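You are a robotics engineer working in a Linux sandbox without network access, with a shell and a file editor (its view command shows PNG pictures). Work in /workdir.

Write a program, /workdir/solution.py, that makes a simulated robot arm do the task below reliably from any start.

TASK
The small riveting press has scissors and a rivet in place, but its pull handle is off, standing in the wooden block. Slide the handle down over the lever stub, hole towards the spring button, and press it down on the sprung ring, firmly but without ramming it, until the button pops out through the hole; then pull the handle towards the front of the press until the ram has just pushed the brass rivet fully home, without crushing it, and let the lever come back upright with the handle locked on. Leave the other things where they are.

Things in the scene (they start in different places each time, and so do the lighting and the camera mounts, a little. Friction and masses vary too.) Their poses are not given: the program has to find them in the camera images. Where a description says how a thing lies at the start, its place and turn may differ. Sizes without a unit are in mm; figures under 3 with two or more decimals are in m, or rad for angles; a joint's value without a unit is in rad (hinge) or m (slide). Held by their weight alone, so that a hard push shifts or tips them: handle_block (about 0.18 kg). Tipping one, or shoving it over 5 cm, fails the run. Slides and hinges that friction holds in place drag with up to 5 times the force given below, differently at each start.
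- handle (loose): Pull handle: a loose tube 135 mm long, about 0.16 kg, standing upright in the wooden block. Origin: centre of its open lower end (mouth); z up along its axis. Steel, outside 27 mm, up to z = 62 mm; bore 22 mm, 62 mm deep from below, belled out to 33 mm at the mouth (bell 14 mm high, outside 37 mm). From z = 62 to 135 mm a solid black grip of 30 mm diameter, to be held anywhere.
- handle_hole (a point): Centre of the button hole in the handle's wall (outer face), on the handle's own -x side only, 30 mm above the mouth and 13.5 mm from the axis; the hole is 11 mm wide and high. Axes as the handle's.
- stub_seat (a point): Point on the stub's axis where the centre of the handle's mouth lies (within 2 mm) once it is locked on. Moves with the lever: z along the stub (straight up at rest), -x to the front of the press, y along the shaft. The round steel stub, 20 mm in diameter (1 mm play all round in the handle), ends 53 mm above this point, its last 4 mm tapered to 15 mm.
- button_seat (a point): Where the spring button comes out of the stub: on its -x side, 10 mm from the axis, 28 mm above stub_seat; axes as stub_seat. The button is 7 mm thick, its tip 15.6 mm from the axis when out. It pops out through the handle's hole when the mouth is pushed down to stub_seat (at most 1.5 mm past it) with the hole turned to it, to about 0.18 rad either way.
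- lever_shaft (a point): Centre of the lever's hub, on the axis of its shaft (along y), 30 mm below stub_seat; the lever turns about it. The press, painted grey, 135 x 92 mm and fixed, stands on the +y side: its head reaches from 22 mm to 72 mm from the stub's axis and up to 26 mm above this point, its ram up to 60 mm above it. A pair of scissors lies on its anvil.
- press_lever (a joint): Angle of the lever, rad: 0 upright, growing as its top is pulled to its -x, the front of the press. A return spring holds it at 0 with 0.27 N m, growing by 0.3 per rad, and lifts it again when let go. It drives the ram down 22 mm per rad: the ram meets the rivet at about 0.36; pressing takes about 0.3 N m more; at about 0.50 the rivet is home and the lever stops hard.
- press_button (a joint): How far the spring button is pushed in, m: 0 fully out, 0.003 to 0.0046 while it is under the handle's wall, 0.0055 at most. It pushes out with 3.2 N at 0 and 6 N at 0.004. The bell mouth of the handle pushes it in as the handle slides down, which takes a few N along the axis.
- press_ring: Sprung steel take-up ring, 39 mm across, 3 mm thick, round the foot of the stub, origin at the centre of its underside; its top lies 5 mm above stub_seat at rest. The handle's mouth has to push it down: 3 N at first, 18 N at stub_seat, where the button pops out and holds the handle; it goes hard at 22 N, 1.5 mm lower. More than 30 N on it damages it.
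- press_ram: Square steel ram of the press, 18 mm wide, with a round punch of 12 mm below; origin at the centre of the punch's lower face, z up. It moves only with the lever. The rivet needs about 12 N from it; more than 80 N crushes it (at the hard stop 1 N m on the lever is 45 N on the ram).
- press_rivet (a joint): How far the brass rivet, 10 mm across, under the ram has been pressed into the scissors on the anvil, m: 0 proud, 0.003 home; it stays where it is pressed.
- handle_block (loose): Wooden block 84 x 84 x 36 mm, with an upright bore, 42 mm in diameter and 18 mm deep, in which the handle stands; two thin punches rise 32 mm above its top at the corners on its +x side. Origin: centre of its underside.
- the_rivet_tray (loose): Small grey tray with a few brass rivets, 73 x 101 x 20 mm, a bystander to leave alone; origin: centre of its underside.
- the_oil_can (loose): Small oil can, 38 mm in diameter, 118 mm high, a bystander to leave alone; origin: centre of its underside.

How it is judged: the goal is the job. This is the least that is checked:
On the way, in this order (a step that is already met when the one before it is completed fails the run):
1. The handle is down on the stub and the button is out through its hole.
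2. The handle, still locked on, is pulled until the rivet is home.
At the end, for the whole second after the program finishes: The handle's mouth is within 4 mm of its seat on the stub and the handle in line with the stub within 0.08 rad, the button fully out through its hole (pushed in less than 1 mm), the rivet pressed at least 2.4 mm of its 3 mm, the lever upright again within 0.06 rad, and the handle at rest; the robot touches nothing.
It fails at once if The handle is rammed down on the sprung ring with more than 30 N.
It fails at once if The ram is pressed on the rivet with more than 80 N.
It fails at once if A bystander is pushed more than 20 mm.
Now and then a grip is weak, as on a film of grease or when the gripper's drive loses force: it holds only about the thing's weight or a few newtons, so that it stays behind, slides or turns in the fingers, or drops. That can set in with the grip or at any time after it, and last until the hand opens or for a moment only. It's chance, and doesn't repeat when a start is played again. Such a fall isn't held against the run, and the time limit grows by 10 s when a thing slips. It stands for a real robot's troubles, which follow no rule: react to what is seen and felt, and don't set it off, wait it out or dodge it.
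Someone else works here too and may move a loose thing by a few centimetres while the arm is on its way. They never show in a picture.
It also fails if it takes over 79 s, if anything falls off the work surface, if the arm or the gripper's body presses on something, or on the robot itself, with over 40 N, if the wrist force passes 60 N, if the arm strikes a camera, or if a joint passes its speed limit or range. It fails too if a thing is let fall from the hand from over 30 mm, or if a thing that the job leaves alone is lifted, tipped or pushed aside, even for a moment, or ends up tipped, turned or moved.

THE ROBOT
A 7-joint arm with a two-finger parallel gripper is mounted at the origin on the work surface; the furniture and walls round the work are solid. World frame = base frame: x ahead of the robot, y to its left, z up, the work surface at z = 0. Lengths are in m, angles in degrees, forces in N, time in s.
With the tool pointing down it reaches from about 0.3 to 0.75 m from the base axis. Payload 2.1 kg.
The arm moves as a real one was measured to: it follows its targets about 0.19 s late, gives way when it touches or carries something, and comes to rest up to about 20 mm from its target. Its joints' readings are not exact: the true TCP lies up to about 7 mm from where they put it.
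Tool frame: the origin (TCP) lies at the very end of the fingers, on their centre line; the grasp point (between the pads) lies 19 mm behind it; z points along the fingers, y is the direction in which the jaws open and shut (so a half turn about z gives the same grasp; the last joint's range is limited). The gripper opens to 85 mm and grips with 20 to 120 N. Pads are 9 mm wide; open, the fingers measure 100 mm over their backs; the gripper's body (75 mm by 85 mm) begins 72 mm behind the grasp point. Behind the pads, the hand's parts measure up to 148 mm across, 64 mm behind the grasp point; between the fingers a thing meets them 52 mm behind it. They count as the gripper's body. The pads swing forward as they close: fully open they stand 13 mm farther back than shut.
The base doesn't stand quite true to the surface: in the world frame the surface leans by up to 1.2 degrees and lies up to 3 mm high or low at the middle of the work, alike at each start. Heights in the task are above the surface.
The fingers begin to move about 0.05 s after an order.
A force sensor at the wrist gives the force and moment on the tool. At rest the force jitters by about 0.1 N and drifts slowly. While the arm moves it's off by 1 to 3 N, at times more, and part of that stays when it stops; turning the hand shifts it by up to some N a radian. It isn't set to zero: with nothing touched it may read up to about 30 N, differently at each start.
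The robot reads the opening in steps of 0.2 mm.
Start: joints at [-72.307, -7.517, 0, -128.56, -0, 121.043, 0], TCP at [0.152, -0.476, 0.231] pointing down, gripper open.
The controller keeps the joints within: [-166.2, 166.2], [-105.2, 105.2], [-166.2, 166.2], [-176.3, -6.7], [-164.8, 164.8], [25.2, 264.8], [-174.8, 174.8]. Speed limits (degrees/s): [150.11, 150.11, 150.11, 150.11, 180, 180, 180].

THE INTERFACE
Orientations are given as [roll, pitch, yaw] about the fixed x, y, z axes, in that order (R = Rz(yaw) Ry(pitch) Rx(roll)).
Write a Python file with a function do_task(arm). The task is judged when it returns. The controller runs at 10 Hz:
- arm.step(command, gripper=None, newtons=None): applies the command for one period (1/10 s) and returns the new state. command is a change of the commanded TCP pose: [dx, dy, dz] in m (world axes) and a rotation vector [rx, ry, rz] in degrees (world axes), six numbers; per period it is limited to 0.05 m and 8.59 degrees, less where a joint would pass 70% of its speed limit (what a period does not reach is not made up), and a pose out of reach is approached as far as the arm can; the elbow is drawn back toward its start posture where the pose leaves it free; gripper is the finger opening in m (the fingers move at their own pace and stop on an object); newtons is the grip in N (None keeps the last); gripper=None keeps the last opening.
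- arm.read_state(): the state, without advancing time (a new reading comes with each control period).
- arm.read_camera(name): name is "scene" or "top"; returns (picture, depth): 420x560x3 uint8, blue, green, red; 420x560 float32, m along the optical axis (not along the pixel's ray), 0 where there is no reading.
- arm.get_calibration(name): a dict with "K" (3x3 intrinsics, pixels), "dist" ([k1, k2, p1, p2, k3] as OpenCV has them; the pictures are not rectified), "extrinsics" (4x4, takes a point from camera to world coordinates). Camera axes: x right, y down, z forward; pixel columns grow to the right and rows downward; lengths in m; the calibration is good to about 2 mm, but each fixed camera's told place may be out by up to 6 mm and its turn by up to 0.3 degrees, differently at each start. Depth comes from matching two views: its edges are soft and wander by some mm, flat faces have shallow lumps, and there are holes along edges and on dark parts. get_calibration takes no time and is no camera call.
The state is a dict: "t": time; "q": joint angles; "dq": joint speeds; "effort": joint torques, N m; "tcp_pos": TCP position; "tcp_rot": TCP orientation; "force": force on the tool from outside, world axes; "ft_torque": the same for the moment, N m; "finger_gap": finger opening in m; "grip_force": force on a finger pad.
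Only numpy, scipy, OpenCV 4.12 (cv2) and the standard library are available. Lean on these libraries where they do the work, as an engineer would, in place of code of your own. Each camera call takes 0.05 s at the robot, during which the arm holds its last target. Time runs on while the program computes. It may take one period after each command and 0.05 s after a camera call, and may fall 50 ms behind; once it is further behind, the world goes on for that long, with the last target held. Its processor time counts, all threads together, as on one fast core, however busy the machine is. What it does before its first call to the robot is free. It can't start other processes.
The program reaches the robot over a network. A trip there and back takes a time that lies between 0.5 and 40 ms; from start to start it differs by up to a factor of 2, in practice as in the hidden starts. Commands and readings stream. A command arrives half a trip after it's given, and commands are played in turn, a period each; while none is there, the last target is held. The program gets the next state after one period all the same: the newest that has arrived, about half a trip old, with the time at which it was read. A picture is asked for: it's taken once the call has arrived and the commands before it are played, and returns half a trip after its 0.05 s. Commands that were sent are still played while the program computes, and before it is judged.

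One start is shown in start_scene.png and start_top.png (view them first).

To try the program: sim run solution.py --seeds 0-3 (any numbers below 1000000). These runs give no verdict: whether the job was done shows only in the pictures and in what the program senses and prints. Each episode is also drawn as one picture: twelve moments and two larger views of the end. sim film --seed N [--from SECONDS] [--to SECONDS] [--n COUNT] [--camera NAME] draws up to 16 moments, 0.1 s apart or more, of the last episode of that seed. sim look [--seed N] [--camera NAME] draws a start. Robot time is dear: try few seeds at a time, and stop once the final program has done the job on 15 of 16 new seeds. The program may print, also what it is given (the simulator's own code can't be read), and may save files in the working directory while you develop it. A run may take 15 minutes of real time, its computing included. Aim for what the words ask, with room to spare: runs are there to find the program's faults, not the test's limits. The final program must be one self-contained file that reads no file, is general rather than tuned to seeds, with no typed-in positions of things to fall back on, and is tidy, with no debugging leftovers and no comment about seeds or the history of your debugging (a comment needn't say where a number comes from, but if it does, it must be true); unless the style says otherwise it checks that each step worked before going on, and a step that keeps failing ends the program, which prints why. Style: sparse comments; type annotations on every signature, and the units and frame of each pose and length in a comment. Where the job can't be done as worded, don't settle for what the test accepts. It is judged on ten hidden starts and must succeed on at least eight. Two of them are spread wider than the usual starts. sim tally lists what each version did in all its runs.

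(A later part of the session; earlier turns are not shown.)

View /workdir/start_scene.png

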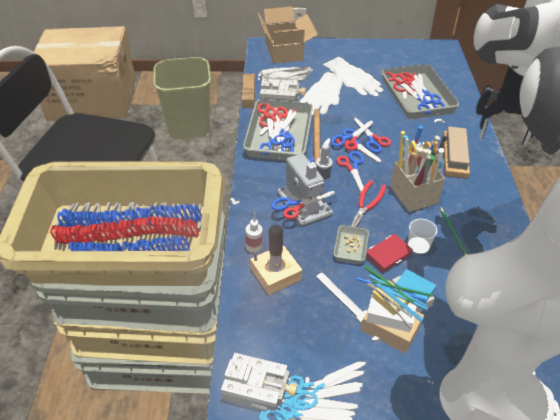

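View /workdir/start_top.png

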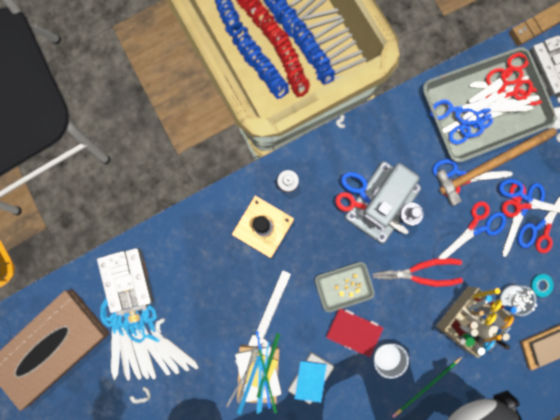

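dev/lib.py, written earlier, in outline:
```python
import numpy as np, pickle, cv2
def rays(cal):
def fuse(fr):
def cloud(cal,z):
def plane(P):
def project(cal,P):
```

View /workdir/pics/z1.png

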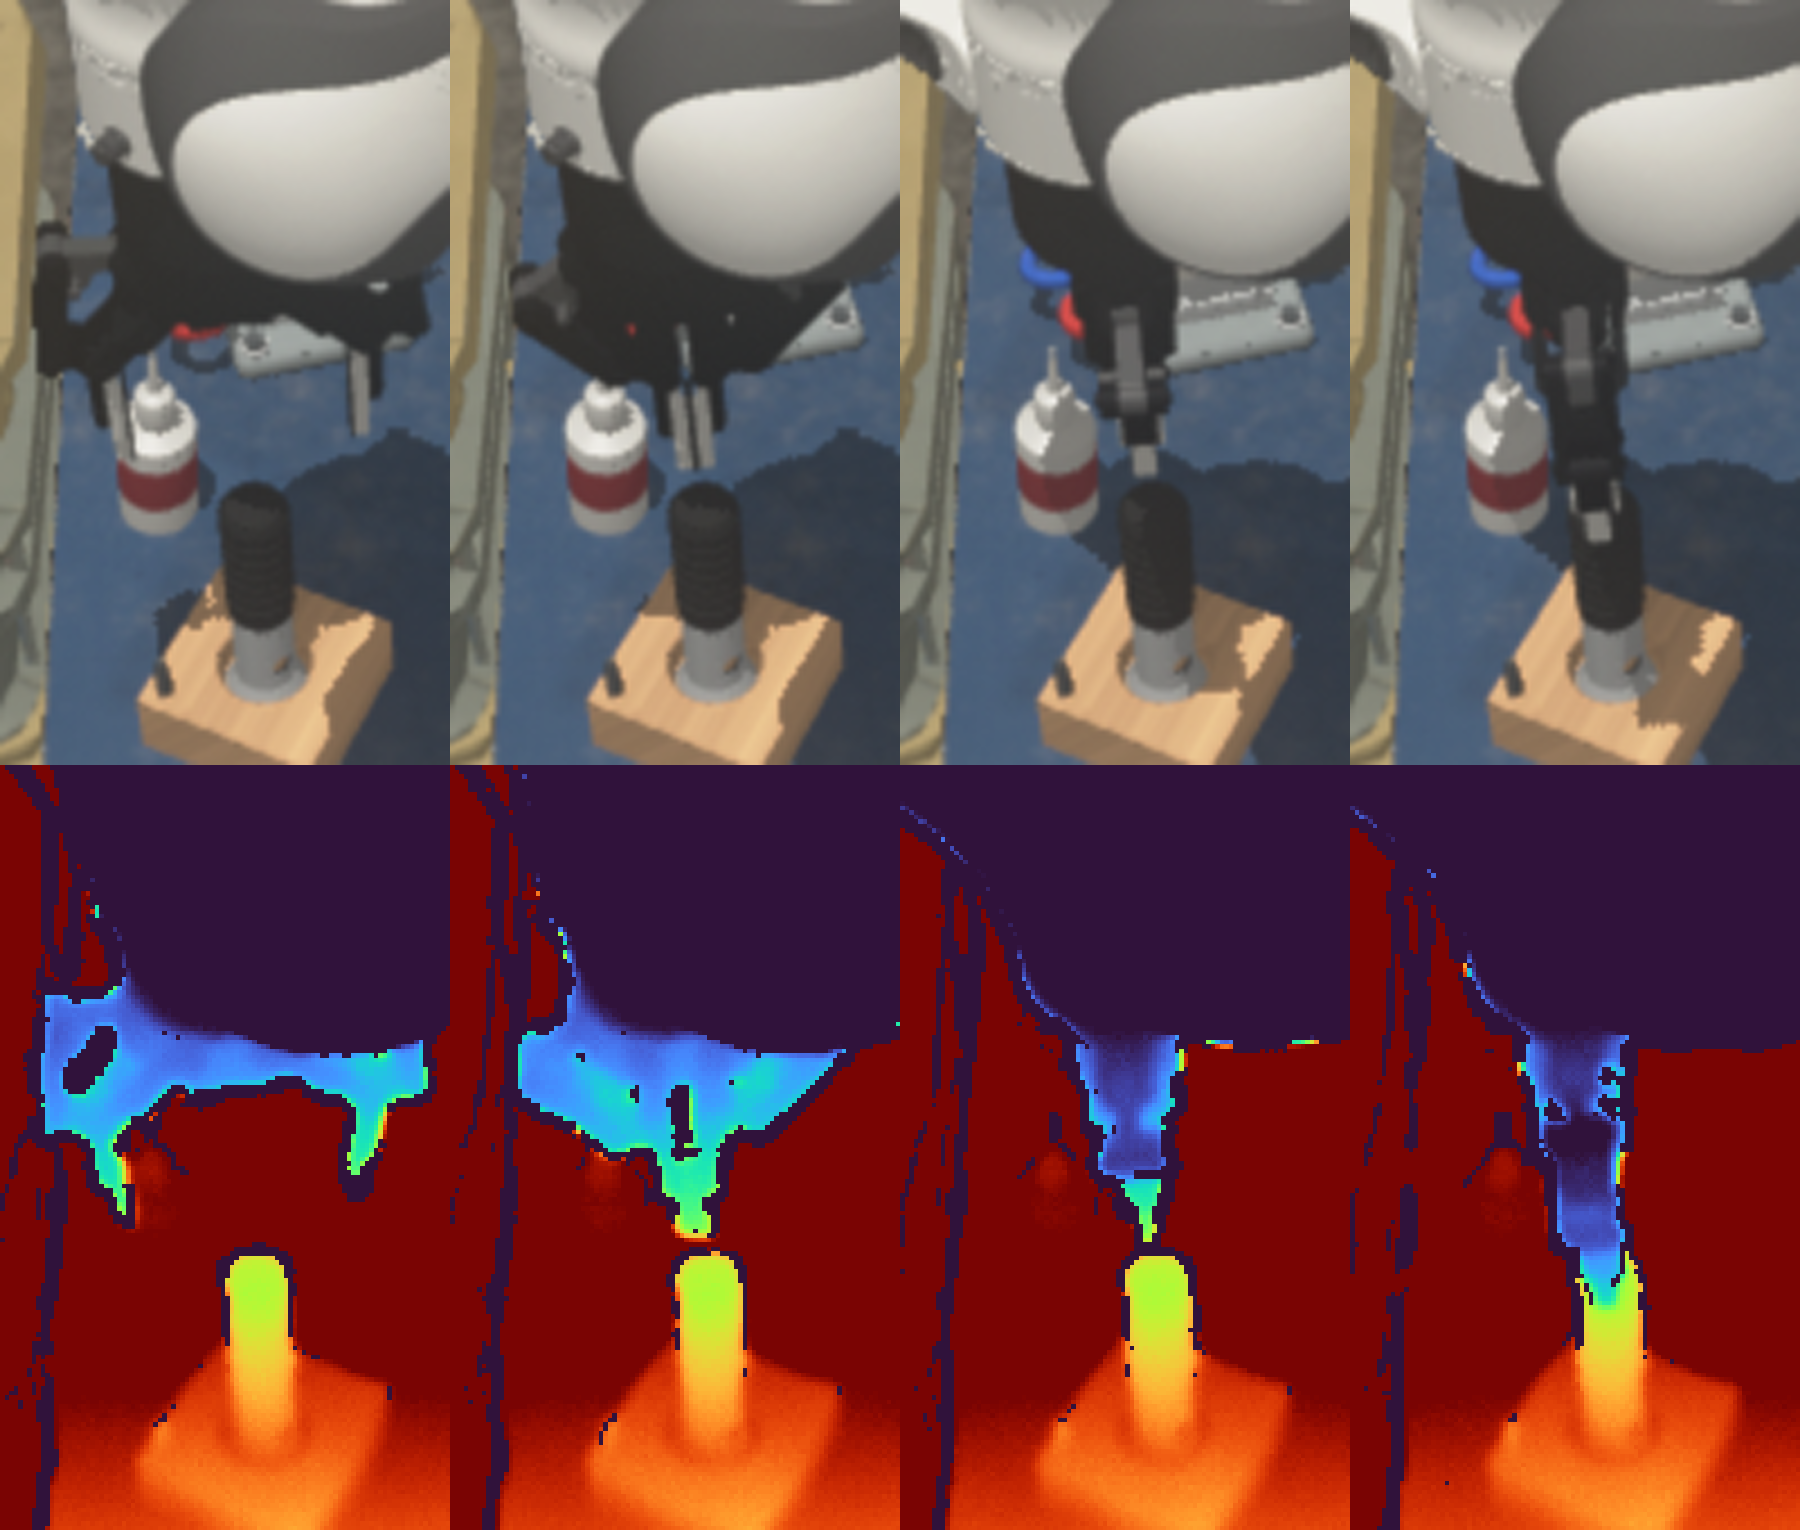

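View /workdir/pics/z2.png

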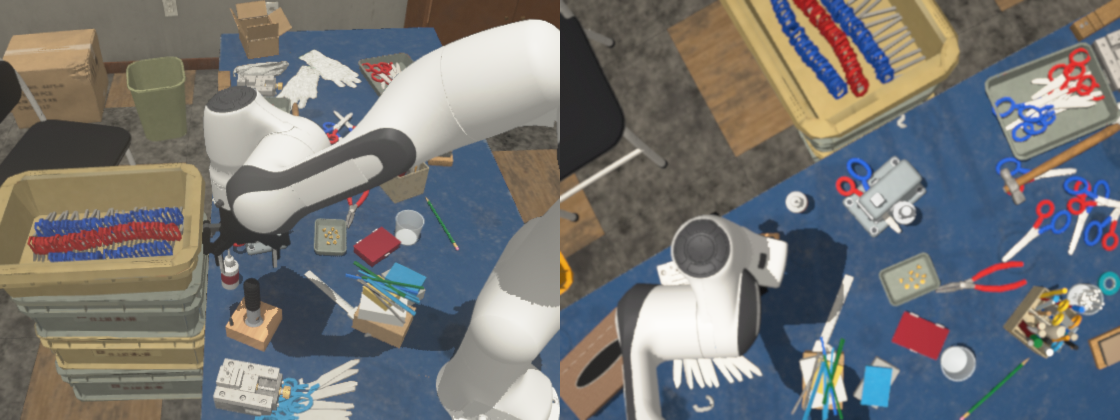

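```bash
cd /workdir; cat > dev/kin.py <<'E'
import numpy as np
from scipy.spatial.transform import Rotation as Ro
DH=[(0,.333,0),(0,0,-90),(0,.316,90),(.0825,0,90),(-.0825,.384,-90),(0,0,90),(.088,0,90)]
def fk(q,L=.107+.1628):
    T=np.eye(4); ax=[];o=[]
    for (a,d,al),t in zip(DH,q):
        al=np.radians(al);c,s=np.cos(t),np.sin(t);ca,sa=np.cos(al),np.sin(al)
        T=T@np.array([[c,-s,0,a],[s*ca,c*ca,-sa,-d*sa],[s*sa,c*sa,ca,d*ca],[0,0,0,1]]); ax.append(T[:3,2]);o.append(T[:3,3])
    p=T[:3,3]+L*T[:3,2]; ax=np.array(ax);o=np.array(o)
    return p,T[:3,:3],np.vstack([np.cross(ax,p-o).T,ax.T])
E
cat > dev/v6.py <<'E'
from lib import *
from kin import *
np.set_printoptions(suppress=True,linewidth=200,precision=3)
cal,log,shots,hd=pickle.load(open("data/e1.pkl","rb"))
s=log[100]; p,R,J=fk(np.radians(s["q"])); print(p,s["tcp_pos"],Ro.from_matrix(R).as_euler("xyz",degrees=True),s["tcp_rot"]); print(J)
Ji=np.linalg.pinv(J)
for a,b in((119,128),(136,145),(172,175),(189,193),(224,232),(242,249)):
    dc=log[b-1]["cp"]-log[a]["cp"]; n=b-a-1
    de=log[b]["effort"]-log[a+1]["effort"]; print(dc*1e3,"dq",np.radians(log[b]["q"]-log[a+1]["q"])*1e3,"dqc",Ji@np.r_[dc,0,0,0]*1e3,"de",de, "W",np.linalg.pinv(J.T)@de)
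for i in list(range(100,152,2))+list(range(206,260,2)):
    s=log[i];p,R,J=fk(np.radians(s["q"])); e=np.r_[s["cp"]-s["tcp_pos"],(Ro.from_quat(s["cR"])*Ro.from_euler("xyz",s["tcp_rot"],degrees=True).inv()).as_rotvec()]
    print(i,(np.linalg.pinv(J)@e*1e3).round(1),s["dq"].round(1),s["effort"].round(2), s["ft_torque"].round(2))
E
python3 dev/v6.py
```

```text
[0.441 0.065 0.215] [0.44  0.065 0.187] [-179.181    0.9     32.891] [-179.181    0.9     32.891]
[[-0.065 -0.116 -0.059  0.44  -0.023  0.269 -0.   ]
 [ 0.441 -0.02   0.404  0.061  0.161  0.039 -0.   ]
 [ 0.    -0.445  0.003  0.435  0.001  0.083  0.   ]
 [ 0.    -0.174 -0.22   0.144  0.777  0.144 -0.021]
 [ 0.     0.985 -0.039 -0.99   0.117 -0.99   0.003]
 [ 1.     0.     0.975 -0.007 -0.618 -0.006 -1.   ]]
[8. 0. 0.] dq [-3.614 -0.012  1.426 -0.008  0.005 -0.013 -0.002] dqc [-0.798 23.903 -1.704 24.578  0.382 -0.69  -2.865] de [ 0.037  0.9    0.036  1.506 -0.025  0.33  -0.059] W [ 7.295  1.012 -0.269 -0.216  1.633  0.068]
[-8.  0.  0.] dq [-0.79  -0.011  3.129 -0.026 -0.01   0.007 -0.007] dqc [  0.798 -23.903   1.704 -24.578  -0.382   0.69    2.865] de [-0.    -0.884 -0.039 -1.468  0.055 -0.306  0.063] W [-7.136 -0.937  0.228  0.244 -1.61  -0.07 ]
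[0. 2. 0.] dq [-0.008  0.008  0.123 -0.009  0.012 -0.002  0.01 ] dqc [1.878 0.876 2.484 0.875 0.837 0.012 3.777] de [0.391 0.024 0.427 0.056 0.054 0.004 0.062] W [ 0.093  1.071  0.034 -0.209  0.036 -0.061]
[ 0. -3.  0.] dq [ 0.005  0.001 -0.125  0.002  0.02  -0.002 -0.006] dqc [-2.818 -1.314 -3.725 -1.312 -1.255 -0.018 -5.665] de [-0.59  -0.033 -0.687 -0.103 -0.092 -0.016 -0.047] W [-0.196 -1.594 -0.05   0.272 -0.064  0.051]
[0. 0. 7.] dq [-0.196 -0.054 -0.006  0.003 -0.012  0.007  0.008] dqc [ -0.075 -10.333   0.173   9.219  -0.335 -19.548   0.363] de [-0.01  -1.505  0.099  1.471 -0.002 -0.261 -0.001] W [ 0.025  0.093  4.89  -0.146  0.661 -0.003]
[ 0.  0. -6.] dq [-0.18   0.008  0.011  0.012  0.005  0.006  0.012] dqc [ 0.064  8.857 -0.149 -7.902  0.287 16.755 -0.311] de [-0.003  1.305  0.011 -1.282  0.017  0.212  0.005] W [-0.064  0.039 -4.208  0.089 -0.568 -0.012]
100 [  0.8 -14.6   1.2 -13.3  -8.5  18.9  -9.9] [ 0.1  0.   0.1 -0.   0.1 -0.2 -0.2] [ -0.26 -23.3    0.4   22.31   0.2    3.1   -0.45] [-0.09  0.1   0.03]
102 [ -1.3  42.3  -3.   46.4  -7.4  12.1 -16.2] [ 0.   4.5  0.   3.8  0.   4.6 -0.8] [ -0.91 -21.86  -0.25  25.25   0.2    3.34  -0.45] [-0.11  0.21  0.03]
104 [ -1.5  12.7  -2.5  20.1  -7.2   5.9 -14.2] [ 0.   8.  -0.1  6.5  0.   0.3 -0.1] [ -0.98 -24.78  -0.14  23.62   0.25   3.06  -0.45] [-0.1   0.08  0.04]
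106 [ -1.4  -4.   -2.    8.7  -7.1   5.3 -13.3] [-0.2  1.7  0.1  1.1  0.  -0.1 -0.3] [ -0.99 -25.56   0.    23.97   0.27   3.11  -0.45] [-0.1   0.1   0.02]
108 [ -1.1  -5.5  -1.7   7.4  -7.    5.3 -12.9] [-0.2  0.1  0.1  0.2 -0.1  0.  -0.1] [ -0.99 -25.28   0.14  23.9    0.3    3.08  -0.44] [-0.1   0.08  0.02]
110 [  1.2 -64.    2.4 -55.7  -8.2   9.7  -5.5] [-0.1  0.  -0.   0.  -0.1 -0.  -0. ] [ -1.   -25.29   0.22  23.93   0.3    3.08  -0.43] [-0.11  0.09  0.03]
112 [  0.5 -57.6   1.6 -45.1  -8.    9.3  -5.6] [-0.1 -4.7  1.  -6.4  0.1  0.1  0.1] [ -0.74 -26.98   0.51  22.26   0.37   2.77  -0.33] [-0.11  0.11  0.02]
114 [ -0.5 -43.6   0.5 -29.3  -7.6   8.6  -5.8] [-0.  -2.8  0.3 -2.  -0.1  0.  -0. ] [ -0.86 -25.79   0.43  22.23   0.39   2.76  -0.33] [-0.09  0.13  0.02]
116 [ -0.5 -38.9   0.5 -26.4  -7.6   8.4  -5.8] [ 0.1 -0.2  0.  -0.1 -0.1  0.1 -0.1] [ -0.88 -25.67   0.51  22.03   0.37   2.73  -0.31] [-0.1   0.09  0.03]
118 [ -0.6 -38.8   0.4 -26.2  -7.6   8.4  -5.8] [-0.  -0.1 -0.  -0.1 -0.   0.   0. ] [ -0.92 -25.73   0.52  22.07   0.38   2.74  -0.32] [-0.1   0.08  0.02]
120 [ -0.9 -32.9  -0.1 -20.   -7.4   8.1  -6.6] [-0.   0.1  0.1  0.1 -0.1 -0.  -0. ] [ -1.01 -25.65   0.47  22.23   0.42   2.79  -0.34] [-0.09  0.09  0.02]
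122 [ -0.9 -26.9  -0.4 -13.8  -7.2   7.8  -7.4] [-0.4  0.1  0.2  0.1 -0.1 -0.   0.1] [ -0.97 -25.4    0.5   22.62   0.39   2.86  -0.36] [-0.1   0.1   0.02]
124 [ -0.8 -21.   -0.5  -7.6  -7.    7.5  -8.2] [-0.3  0.1 -0.  -0.  -0.1  0.  -0.2] [ -0.97 -25.19   0.51  23.     0.4    2.95  -0.37] [-0.09  0.09  0.03]
126 [ -0.6 -15.1  -0.6  -1.4  -6.7   7.2  -9. ] [-0.3 -0.   0.1  0.   0.   0.1 -0.2] [ -0.98 -24.98   0.48  23.36   0.39   3.02  -0.38] [-0.11  0.09  0.03]
128 [-0.6 -9.2 -0.8  4.9 -6.5  6.9 -9.8] [-0.3 -0.   0.  -0.1  0.1 -0.  -0. ] [ -0.98 -24.75   0.5   23.74   0.39   3.12  -0.39] [-0.1   0.09  0.03]
130 [ -0.5  -3.4  -1.   10.8  -6.2   6.  -10.6] [-0.2 -0.1  0.1  0.3  0.   0.2 -0. ] [ -1.   -24.48   0.5   23.98   0.39   3.12  -0.42] [-0.1   0.11  0.03]
132 [ -0.4   2.4  -1.1  14.8  -6.    5.7 -11.5] [-0.2 -0.   0.   0.8 -0.1  0.1  0.1] [ -1.   -24.04   0.49  23.94   0.38   3.12  -0.43] [-0.1   0.11  0.02]
134 [ -0.1   0.6  -0.9  10.9  -5.9   5.8 -11.6] [-0.2  1.2  0.1  1.4 -0.   0.  -0.1] [ -0.99 -23.99   0.47  23.92   0.38   3.06  -0.45] [-0.1   0.11  0.03]
136 [  0.2  -8.1  -0.4   2.4  -5.8   6.1 -10.9] [-0.2  0.2  0.3  0.1  0.1 -0.   0.1] [ -0.98 -24.41   0.51  23.72   0.4    3.03  -0.44] [-0.1   0.09  0.02]
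138 [  0.1 -14.   -0.4  -3.8  -5.7   6.4 -10.4] [-0.  -0.2  0.3 -0.  -0.2  0.1  0. ] [ -0.98 -24.58   0.49  23.31   0.45   2.94  -0.41] [-0.09  0.1   0.02]
140 [  0.1 -19.9  -0.3 -10.1  -5.6   6.8  -9.8] [-0.2 -0.   0.2  0.1  0.   0.   0. ] [ -0.98 -24.8    0.46  22.92   0.45   2.86  -0.42] [-0.09  0.1   0.02]
142 [  0.1 -25.8  -0.2 -16.3  -5.5   7.1  -9.2] [-0.   0.1  0.1  0.1 -0.1 -0.  -0.1] [ -0.99 -25.02   0.49  22.57   0.48   2.78  -0.4 ] [-0.09  0.11  0.02]
144 [  0.  -31.7  -0.1 -22.5  -5.5   7.4  -8.6] [-0.1 -0.1  0.3  0.1  0.1 -0.  -0. ] [ -0.99 -25.24   0.47  22.18   0.46   2.71  -0.38] [-0.08  0.09  0.03]
146 [  0.  -37.6  -0.  -28.2  -5.4   7.7  -8. ] [-0.1  0.1  0.2 -0.5  0.1  0.1  0. ] [ -1.01 -25.56   0.49  22.01   0.48   2.68  -0.37] [-0.09  0.1   0.03]
148 [ -0.  -43.4   0.1 -31.8  -5.3   8.   -7.4] [ 0.  -0.   0.1 -0.8  0.  -0.1 -0. ] [ -0.96 -26.03   0.47  22.05   0.5    2.73  -0.34] [-0.08  0.1   0.03]
150 [ -0.2 -42.5  -0.2 -28.8  -5.3   7.9  -7.4] [ 0.1 -0.5  0.1 -0.6  0.  -0.1 -0.1] [ -1.   -26.12   0.45  22.14   0.49   2.74  -0.35] [-0.09  0.1   0.04]
206 [ -1.8 -40.6  -3.1 -27.1  -2.9   7.9 -10.9] [ 0.1  0.1  0.1  0.1  0.1 -0.   0.1] [ -0.94 -25.92  -0.79  22.06   0.46   2.73  -0.31] [-0.09  0.09  0.02]
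208 [ -1.8 -67.6  -3.   -1.8  -3.1 -47.6 -10.6] [-0.1 -4.7  0.   0.1  0.1 -0.3  0.1] [ -0.93 -28.67  -0.73  25.42   0.47   1.74  -0.32] [-0.07  0.13  0.02]
210 [ -1.7 -41.   -3.2  -3.1  -3.  -36.9 -10.7] [-0.1 -7.3 -0.   0.  -0.1 -3.7 -0.1] [ -0.95 -24.17  -0.73  23.4    0.47   1.58  -0.3 ] [-0.1   0.13  0.03]
212 [ -1.7 -28.3  -3.2  -3.1  -3.  -30.8 -10.8] [ 0.  -0.6 -0.   0.   0.  -0.1  0. ] [ -0.97 -24.02  -0.72  23.35   0.49   1.59  -0.31] [-0.08  0.15  0.03]
214 [ -1.7 -28.1  -3.2  -3.1  -3.  -30.5 -10.8] [-0.  -0.2 -0.  -0.   0.1 -0.1  0. ] [ -0.98 -24.18  -0.68  23.43   0.5    1.64  -0.32] [-0.09  0.16  0.04]
216 [ -1.6  -0.8  -3.3 -31.3  -2.8  25.  -11. ] [ 0.1 -0.   0.  -0.1 -0.   0.1  0. ] [ -0.97 -24.17  -0.65  23.44   0.51   1.65  -0.33] [-0.09  0.15  0.03]
218 [ -1.4  -4.7  -3.1 -20.   -2.8  24.  -11. ] [-0.1  4.  -0.  -4.4  0.   2.1  0.1] [ -0.98 -23.    -0.64  22.66   0.48   3.23  -0.32] [-0.11  0.14  0.03]
220 [ -1.5 -16.1  -3.  -12.4  -2.9  17.4 -10.9] [-0.   2.  -0.  -0.   0.   1.1  0. ] [ -0.97 -24.07  -0.6   22.68   0.51   3.14  -0.32] [-0.09  0.09  0.02]
222 [ -1.4 -17.8  -2.9 -12.4  -2.9  16.5 -10.9] [-0.  -0.   0.1  0.  -0.1 -0.1  0. ] [ -0.98 -23.79  -0.55  22.6    0.49   3.1   -0.33] [-0.08  0.08  0.02]
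224 [ -1.4 -17.8  -2.9 -12.4  -2.8  16.5 -10.9] [-0.1 -0.2 -0.   0.  -0.   0.1 -0. ] [ -0.97 -23.79  -0.54  22.59   0.5    3.1   -0.32] [-0.08  0.07  0.02]
226 [ -1.3 -20.8  -2.8  -9.8  -2.9  10.9 -10.9] [-0.1 -0.  -0.1  0.1 -0.1  0.1  0. ] [ -0.96 -24.01  -0.53  22.79   0.5    3.07  -0.35] [-0.09  0.09  0.03]
228 [ -1.3 -23.7  -2.8  -7.2  -2.9   5.3 -10.9] [ 0.  -0.1  0.  -0.1 -0.  -0.1 -0. ] [ -0.99 -24.47  -0.5   23.21   0.52   2.99  -0.33] [-0.09  0.1   0.03]
230 [ -1.3 -26.7  -2.8  -4.6  -2.9  -0.3 -10.9] [-0.   0.1 -0.1  0.1 -0.1 -0.  -0.1] [ -0.99 -24.89  -0.47  23.64   0.52   2.91  -0.35] [-0.08  0.09  0.02]
232 [ -1.3 -29.6  -2.7  -2.   -2.9  -5.9 -10.9] [ 0.  -0.2 -0.  -0.1  0.1  0.  -0.1] [ -0.98 -25.29  -0.44  24.04   0.51   2.86  -0.34] [-0.09  0.09  0.02]
234 [ -1.2 -31.3  -2.7  -0.3  -2.9 -11.4 -10.9] [-0.  -0.6 -0.   0.5  0.1 -0.1  0.1] [ -0.98 -25.25  -0.46  24.04   0.52   2.64  -0.33] [-0.1   0.09  0.02]
236 [ -1.2 -31.6  -2.7   0.7  -2.9 -17.  -10.9] [ 0.1 -0.8 -0.1  0.4 -0.1 -0.  -0. ] [ -0.97 -25.1   -0.43  24.02   0.53   2.45  -0.35] [-0.08  0.12  0.03]
238 [ -1.2 -31.7  -2.7   2.   -2.9 -22.5 -10.9] [ 0.1 -0.8 -0.1  0.2  0.   0.1  0. ] [ -0.97 -25.03  -0.42  24.08   0.53   2.26  -0.35] [-0.09  0.12  0.02]
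240 [ -1.2 -29.3  -2.7   0.5  -2.9 -22.5 -10.9] [-0.1 -0.7  0.1  0.4 -0.1  0.   0.1] [ -0.96 -24.99  -0.4   24.13   0.51   2.04  -0.34] [-0.09  0.12  0.02]
242 [ -1.1 -25.3  -2.7  -2.7  -2.8 -17.  -10.9] [-0.1 -0.1  0.   0.2  0.   0.1 -0.1] [ -0.95 -24.61  -0.41  23.77   0.51   2.17  -0.33] [-0.1   0.14  0.02]
244 [ -1.1 -22.4  -2.7  -5.4  -2.8 -11.4 -10.9] [-0.1  0.1  0.  -0.  -0.  -0.1 -0. ] [ -0.98 -24.14  -0.39  23.33   0.54   2.2   -0.34] [-0.1   0.13  0.02]
246 [ -1.  -19.5  -2.7  -8.1  -2.8  -5.8 -11. ] [-0.1 -0.1 -0.  -0.1 -0.1 -0.  -0. ] [ -0.96 -23.73  -0.39  22.9    0.53   2.3   -0.34] [-0.1   0.13  0.03]
248 [ -1.  -16.7  -2.6 -10.8  -2.7  -0.2 -11. ] [ 0.   0.  -0.  -0.1  0.1 -0.  -0. ] [ -0.98 -23.28  -0.39  22.49   0.53   2.37  -0.33] [-0.12  0.13  0.03]
250 [ -1.  -14.1  -2.6 -13.4  -2.7   5.4 -11. ] [ 0.1  0.3 -0.1 -0.2 -0.2 -0.1  0.1] [ -0.97 -23.    -0.38  22.22   0.53   2.49  -0.33] [-0.1   0.13  0.02]
252 [ -1.  -13.1  -2.6 -14.6  -2.7  10.9 -11.1] [-0.   0.8  0.  -0.3  0.  -0.   0.1] [ -0.97 -23.15  -0.35  22.26   0.53   2.7   -0.36] [-0.09  0.11  0.02]
254 [ -0.9 -12.9  -2.6 -15.6  -2.7  16.5 -11.1] [ 0.   0.8 -0.1 -0.3  0.1 -0.1 -0. ] [ -0.98 -23.27  -0.35  22.23   0.52   2.87  -0.34] [-0.09  0.11  0.02]
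256 [ -0.9 -15.4  -2.5 -14.4  -2.7  16.5 -11. ] [ 0.   0.6 -0.  -0.   0.   0.1  0. ] [ -0.98 -23.45  -0.35  22.28   0.52   3.03  -0.34] [-0.09  0.11  0.03]
258 [ -0.9 -16.3  -2.5 -14.2  -2.7  16.5 -11. ] [-0.2 -0.1 -0.  -0.1 -0.  -0.  -0.1] [ -0.97 -23.41  -0.34  22.23   0.53   2.98  -0.35] [-0.09  0.1   0.03]
```

```bash
cd /workdir; cat > dev/model.py <<'E'
from kin import *
import pickle
from scipy.optimize import least_squares
KQ=np.array([40,30,50,25,35,25,10.]);KX=np.array([400,400,400,15,15,15.]);DQ=np.array([4,6,5,5,3,2,1.]);DX=np.array([37,37,37,2,2,2.])
L=.298
class Arm:
    def __init__(s,q,f,g,m=3.,delay=4):
        s.q=q.copy();s.qd=q.copy();s.v=np.zeros(7);s.f=f;s.g=g;s.m=m;s.p,R,_=fk(q,L);s.R=Ro.from_matrix(R);s.t=0;s.buf=[q.copy()]*delay;s.ext=None
    def read_state(s):
        p,R,J=fk(s.q,L);return dict(t=s.t,q=np.degrees(s.q),dq=np.degrees(s.v),tcp_pos=p,tcp_rot=Ro.from_matrix(R).as_euler("xyz",degrees=True),force=np.zeros(3),ft_torque=np.zeros(3),finger_gap=.085,grip_force=0.)
    def step(s,c,gripper=None,newtons=None):
        s.p=s.p+c[:3];s.R=Ro.from_rotvec(c[3:],degrees=True)*s.R;q0=s.qd.copy()
        for _ in range(3):
            p,R,J=fk(s.qd,L);s.qd=s.qd+np.linalg.pinv(J)@np.r_[s.p-p,(s.R*Ro.from_matrix(R).inv()).as_rotvec()]
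        J=fk(s.q,.107)[2];K=J.T*KX@J+np.diag(KQ);D=J.T*DX@J+np.diag(DQ);M=s.m*J[:3].T@J[:3]+np.diag([.6,.6,.5,.3,.1,.1,.08])
        dt=.01;A=M+dt*D
        for i in range(10):
            s.buf.append(q0+(s.qd-q0)*(i+1)/10);qd=s.buf.pop(0)
            b=M@s.v+dt*(K@(qd-s.q)+s.g);v=s.v.copy()
            for _ in range(4):
                for j in range(7):
                    r=b[j]-A[j]@v+A[j,j]*v[j];v[j]=np.sign(r)*max(abs(r)-dt*s.f[j],0)/A[j,j]
            s.v=v;s.q=s.q+dt*v
        s.t+=.1;return s.read_state()
if __name__=="__main__":
    np.set_printoptions(suppress=True,linewidth=200,precision=2)
    cal,log,shots,hd=pickle.load(open("data/e1.pkl","rb"))
    def run(x,d):
        a=Arm(np.radians(log[100]["q"]),x[:7],x[7:14],x[14],d); cp=a.p;cR=a.R;o=[]
        for s in log[100:]:
            R=Ro.from_quat(s["cR"]);t=a.step(np.r_[s["cp"]-cp,(R*cR.inv()).as_rotvec(degrees=True)]);cp,cR=s["cp"],R
            o.append(np.r_[(t["tcp_pos"]-s["tcp_pos"])*1e3,(Ro.from_euler("xyz",t["tcp_rot"],degrees=True)*Ro.from_euler("xyz",s["tcp_rot"],degrees=True).inv()).as_rotvec(degrees=True)*3])
        return np.ravel(o)
    x0=np.array([.95,.8,.7,.95,.5,.5,.4,0,1.5,0,0,0,0,0,3])
    for d in (2,5):
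        r=least_squares(lambda x:np.r_[run(x,d),(x-x0)*2],x0,diff_step=None,max_nfev=12,x_scale=1);print(d,r.x,np.sqrt((r.fun[:-15].reshape(-1,6)**2).mean(0)))
E
time python3 dev/model.py
```

```text
2 [ 0.88  1.08  0.83  1.03  0.46  0.79  0.46 -0.63  2.16  0.02 -0.78 -0.04  0.   -0.12  6.96] [0.58 0.72 0.84 0.15 0.26 0.3 ]
5 [ 0.84  1.02  0.76  1.    0.46  0.78  0.46 -0.64  2.15  0.13 -0.78 -0.04  0.01 -0.12  5.88] [0.4  0.57 0.66 0.12 0.21 0.25]

real	1m18.904s
user	1m23.605s
sys	0m0.134s
```

```bash
cd /workdir; cat > dev/tune.py <<'E'
from model import *
np.set_printoptions(suppress=True,linewidth=200,precision=1)
FR=np.array([.85,1.,.75,1.,.45,.7,.42])
class Servo:
    def __init__(s,arm,fc,ki,eps,kp):
        s.arm=arm;s.s=arm.read_state();s.p=s.s["tcp_pos"].copy();s.R=Ro.from_euler("xyz",s.s["tcp_rot"],degrees=True);s.off=np.zeros(6);s.trim=np.zeros(7);s.hist=[(s.p,s.R)]*3
        s.fc,s.ki,s.eps,s.kp=fc,ki,eps,kp
    def err(s,p,R): return np.r_[p-s.s["tcp_pos"],(R*Ro.from_euler("xyz",s.s["tcp_rot"],degrees=True).inv()).as_rotvec()]
    def step(s,p,R):
        q=np.radians(s.s["q"]);J=fk(q,L)[2];Jf=fk(q,.107)[2];K=Jf.T*KX@Jf+np.diag(KQ);Ji=np.linalg.pinv(J)
        late=Ji@(.7*s.err(*s.hist[-3])+.3*s.err(*s.hist[-2]))
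        d=np.r_[p-s.p,(R*s.R.inv()).as_rotvec()]; v=Ji@d
        calm=1/(1+(np.abs(np.r_[d[:3]/.004,d[3:]/.02]).max())**2)
        s.trim+=calm*np.clip(s.ki*K@late,-.15*FR,.15*FR)
        tau=s.trim+s.fc*FR*np.tanh((late+3*v)/s.eps)
        off=J@(np.linalg.solve(K,tau)+s.kp*calm*late)
        c=d+off-s.off;s.off=off;s.p,s.R=p,R;s.hist=s.hist[1:]+[(p,R)]
        s.s=s.arm.step(np.r_[c[:3],np.degrees(c[3:])]);return s.err(p,R)
def test(par,fs,verbose=False):
    a=Arm(np.radians([8,10,0,-125,0,135,-30]),fs*np.array([.84,1.02,.76,1,.46,.78,.46]),np.array([-.3,1.5,.1,-.7,0,0,-.1]),5.9,5)
    sv=Servo(a,*par);out=[];lat=[]
    for dp,n,dy in(([.05,-.1,.05],15,40),([0,0,-.08],12,0),([.003,.002,0],1,0),([-.002,.003,0],1,0),([0,0,.1],10,0),([.06,-.2,0],15,-40),([0,0,-.04],20,0)):
        p0,R0=sv.p,sv.R;E=[]
        for i in range(1,n+15):
            u=min(i/n,1);u=u*u*(3-2*u);E.append(sv.step(p0+u*np.array(dp),Ro.from_rotvec([0,0,u*dy],degrees=True)*R0))
        E=np.array(E);e=np.linalg.norm(E[:,:3],axis=1)*1e3;r=np.degrees(np.linalg.norm(E[:,3:],axis=1))
        if dp[0]==0: lat.append(np.linalg.norm(E[:,:2],axis=1).max()*1e3)
        out.append([e[n+3],e[n+6],e[n+9:].max(),r[n+6]*10])
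        if verbose: print(e[n:],r[n:].round(1)[::3])
    return np.r_[np.mean(out,0),np.max(out,0),lat]
if __name__=="__main__":
  from multiprocessing import Pool
  import itertools
  P=list(itertools.product((.5,.75),(.12,.25),(.002,.005),(0,.5)))
  with Pool(4) as p: r=p.starmap(test,[(x,f) for x in P for f in (.75,1.2)])
  for i,x in enumerate(P): print(x,r[2*i],r[2*i+1])
E
cd dev; OMP_NUM_THREADS=1 python3 tune.py
```

```text
(0.5, 0.12, 0.002, 0) [1.4 1.4 1.2 1.8 2.2 2.2 1.7 3.3 1.2 2.5 1.4] [1.9 1.6 1.7 3.3 3.1 2.7 2.7 7.6 3.  4.9 2.7]
(0.5, 0.12, 0.002, 0.5) [1.6 1.3 1.1 1.5 2.7 2.3 1.9 2.2 1.3 1.4 2.6] [1.9 1.8 1.7 3.1 2.9 2.9 2.9 5.8 2.4 6.3 3.4]
(0.5, 0.12, 0.005, 0) [1.5 1.5 1.4 2.5 2.2 2.3 1.7 4.3 1.2 2.8 1.5] [2.  2.  1.9 3.7 3.2 2.9 2.8 7.8 3.5 5.  2.8]
(0.5, 0.12, 0.005, 0.5) [1.5 1.3 1.3 2.1 2.7 2.6 2.4 3.6 1.1 2.7 2.7] [1.9 1.8 1.7 3.3 2.8 2.8 2.8 6.  2.9 5.  3.7]
(0.5, 0.25, 0.002, 0) [1.9 1.8 1.2 1.2 3.1 2.6 2.3 2.  1.5 2.1 4.3] [2.4 2.1 1.9 2.6 3.6 3.6 3.5 4.7 2.9 5.7 2.7]
(0.5, 0.25, 0.002, 0.5) [1.8 1.1 0.5 1.2 2.9 1.8 0.9 2.1 1.9 2.  2.7] [1.8 1.7 1.3 2.2 3.5 3.4 2.3 4.6 2.2 4.  6.3]
(0.5, 0.25, 0.005, 0) [1.8 1.6 1.2 1.3 3.  2.3 2.  2.1 1.6 1.6 4.5] [2.5 2.3 1.9 3.1 4.5 3.9 3.7 5.9 3.7 5.7 3.2]
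(0.5, 0.25, 0.005, 0.5) [1.7 1.2 0.8 1.3 3.1 1.9 1.1 1.6 1.5 2.  2.5] [1.7 1.7 1.5 2.7 3.3 3.3 2.7 4.7 3.  3.5 6.4]
(0.75, 0.12, 0.002, 0) [1.3 1.3 1.1 1.2 2.4 2.1 1.8 1.9 1.1 1.3 1.2] [1.9 1.7 1.4 2.4 2.9 2.9 2.7 4.8 1.8 4.6 1.8]
(0.75, 0.12, 0.002, 0.5) [1.6 1.2 0.8 1.1 2.8 1.9 1.5 1.4 1.4 1.5 0.7] [1.7 1.6 1.5 2.3 3.  2.4 2.2 3.3 1.8 4.1 3.6]
(0.75, 0.12, 0.005, 0) [1.5 1.3 1.2 1.8 2.1 2.2 1.9 3.  1.2 2.1 1.6] [2.1 1.8 1.6 2.8 2.7 2.7 2.7 5.7 2.3 4.2 2.1]
(0.75, 0.12, 0.005, 0.5) [1.7 1.3 1.1 1.7 2.5 2.  1.6 2.7 1.4 1.5 2. ] [1.8 1.8 1.7 2.8 3.  3.  2.7 4.2 2.4 5.3 4.1]
(0.75, 0.25, 0.002, 0) [1.4 1.3 1.  1.2 2.6 2.2 1.6 1.9 1.4 1.4 2. ] [1.9 1.7 1.3 1.8 3.7 2.6 2.5 4.6 1.4 2.1 2.1]
(0.75, 0.25, 0.002, 0.5) [1.8 1.3 0.8 1.2 2.9 2.2 1.1 1.8 1.1 1.9 0.9] [1.9 1.6 1.1 1.7 3.4 2.6 2.6 3.9 1.8 2.5 4.9]
(0.75, 0.25, 0.005, 0) [1.8 1.6 1.2 1.3 3.3 2.  1.8 2.  1.3 1.9 3.4] [1.9 1.9 1.6 2.1 3.3 3.3 3.2 4.8 2.5 3.8 2.9]
(0.75, 0.25, 0.005, 0.5) [1.9 1.1 0.8 1.1 2.9 1.9 1.2 1.7 1.2 1.6 1.3] [1.7 1.6 1.4 2.1 3.3 2.9 2.2 4.3 2.3 3.8 5.3]
```

```bash
cd /workdir; cat > dev/v7.py <<'E'
from lib import *
from scipy.spatial.transform import Rotation as Ro
cal,log,shots,hd=pickle.load(open("data/e1.pkl","rb")); c=cal["scene"]; o=[]
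for k in "abc":
    im,z=fuse(shots[k][0]); s=shots[k][1]; R=Ro.from_euler("xyz",s["tcp_rot"],degrees=True).as_matrix(); P=cloud(c,z)
    T=(P-s["tcp_pos"])@R
    a,b=np.meshgrid(np.arange(-.06,.06,.0002),np.arange(-.11,.03,.0002))
    L=np.dstack([0*a-.0045,a,b]) if k!="c" else np.dstack([a,0*a-.0065,b])
    uv=project(c,L@R.T+s["tcp_pos"]).astype(np.float32)
    r=cv2.remap(((im/255)**.6*255).astype(np.float32),uv[...,0],uv[...,1],cv2.INTER_CUBIC).clip(0,255).astype(np.uint8)
    for i in range(0,600,50):
        for j in range(0,700,50): cv2.circle(r,(i,j),1,(0,0,255),-1)
    cv2.circle(r,(300,550),4,(0,255,0),1);o.append(r)
    if k=="b":
        np.set_printoptions(linewidth=250,precision=0,suppress=True)
        u=np.round(uv[::25,100:501:20]).astype(int); print(T[u[...,1],u[...,0],0][4:24]*1e3)
cv2.imwrite("pics/z1.png",np.hstack(o))
E
python3 dev/v7.py
```

View /workdir/pics/z1.png

```text
[[-14. -12.  -5.  -1.   4.  -6. -13. -17. -23. -23. -21. -15. -14. -15. -21. -22. -23. -19. -16.  -4.  -9.]
 [-16. -14.  -8.  -5.   2.   2.  -5. -12. -21. -23. -19. -13. -14. -18. -21. -22. -22. -15. -10.   2.   1.]
 [-18. -15. -12.  -9.   2.   2.   2.  nan -16. -23. -18.  -5.  -2. -14. -21. -21. -14.   2.   0.   2.   1.]
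 [-16. -16. -15. -10.  -1.   1.   5.  14. -13. -23. -16.  nan  nan  -7. -20. -21. -14.   2.   1.   1.  -2.]
 [ -6. -14. -16. -16.  -9.  -4.  -3.  -4. -19. -22. -19.  nan  nan  -5. -22. -22. -19.  -6.  -5.  -4.  -7.]
 [ nan  nan -12. -16. -13. -10.  -8. -12. -20. -21. -13.  nan  nan  -6. -21. -20. -18. -11.  -9. -10. -15.]
 [ nan 108.  nan -15. -15. -16. -12. -13. -19. -19. -13.  nan  nan -15. -17. -18. -15. -12. -12. -16. -16.]
 [199. 187.  nan  -8. -16. -15. -13. -11. -15. -16. -10.  nan  24. -14. -17. -17. -11.  -8. -15. -17. -13.]
 [194. 192.  nan  nan  -9. -15. -14.  -8. -13. -17. -15.  nan  nan -11. -16.  -9.  13.  nan  -7. -10.  nan]
 [191. 180. 138. 101.  nan   3.  15.  nan  nan -16. -16.  nan  12. -12. -17.   8.  nan  nan  nan  nan  nan]
 [175. 158. 125. 109.  nan  nan  nan 160.  nan  -7.  nan  nan  nan  nan -10.  nan  nan 171.  nan  nan  nan]
 [161. 134. 112. 109. 109. 115. 153. 173.  nan   2.  -8.  nan   1. -12.  -8.  nan  nan 180. 178. 173. 178.]
 [134. 116. 110. 107. 107. 115. 126. 157.  nan  -3. -12.  -9.  -9. -13.  -7.  nan 167. 175. 176. 176. 176.]
 [118. 114. 110. 109. 109. 112. 120. 132.  nan  -0. -12. -12. -12. -14.  -6.  nan 165. 172. 171. 172. 171.]
 [113. 111. 109. 107. 107. 111. 114.  nan  nan  -1. -13. -11. -12. -14.  -6.  nan 162. 167. 165. 162. 164.]
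 [112. 109. 107. 106. 108. 108. 111.  nan  nan  nan  -9. -11. -11. -11.  nan  nan 155. 161. 160. 161. 160.]
 [110. 103. 103. 104. 104. 105. 107.  nan 136.  nan  nan -11. -12.  nan  nan  nan 152. 155. 155. 156. 154.]
 [106. 102. 101. 101. 100. 102. 107. 125. 145.  nan  nan -12. -12.  nan  nan 139. 148. 152. 152. 148. 148.]
 [104. 101.  99.  99.  98. 100. 104. 132. 142.  nan  16. -12. -10.  nan  nan 143. 146. 146. 143. 145. 144.]
 [106.  99.  98.  97.  99. 100. 109. 130. 139. 116.  24. -11. -10.   6.  nan 139. 142. 141. 137. 141. 142.]]
```

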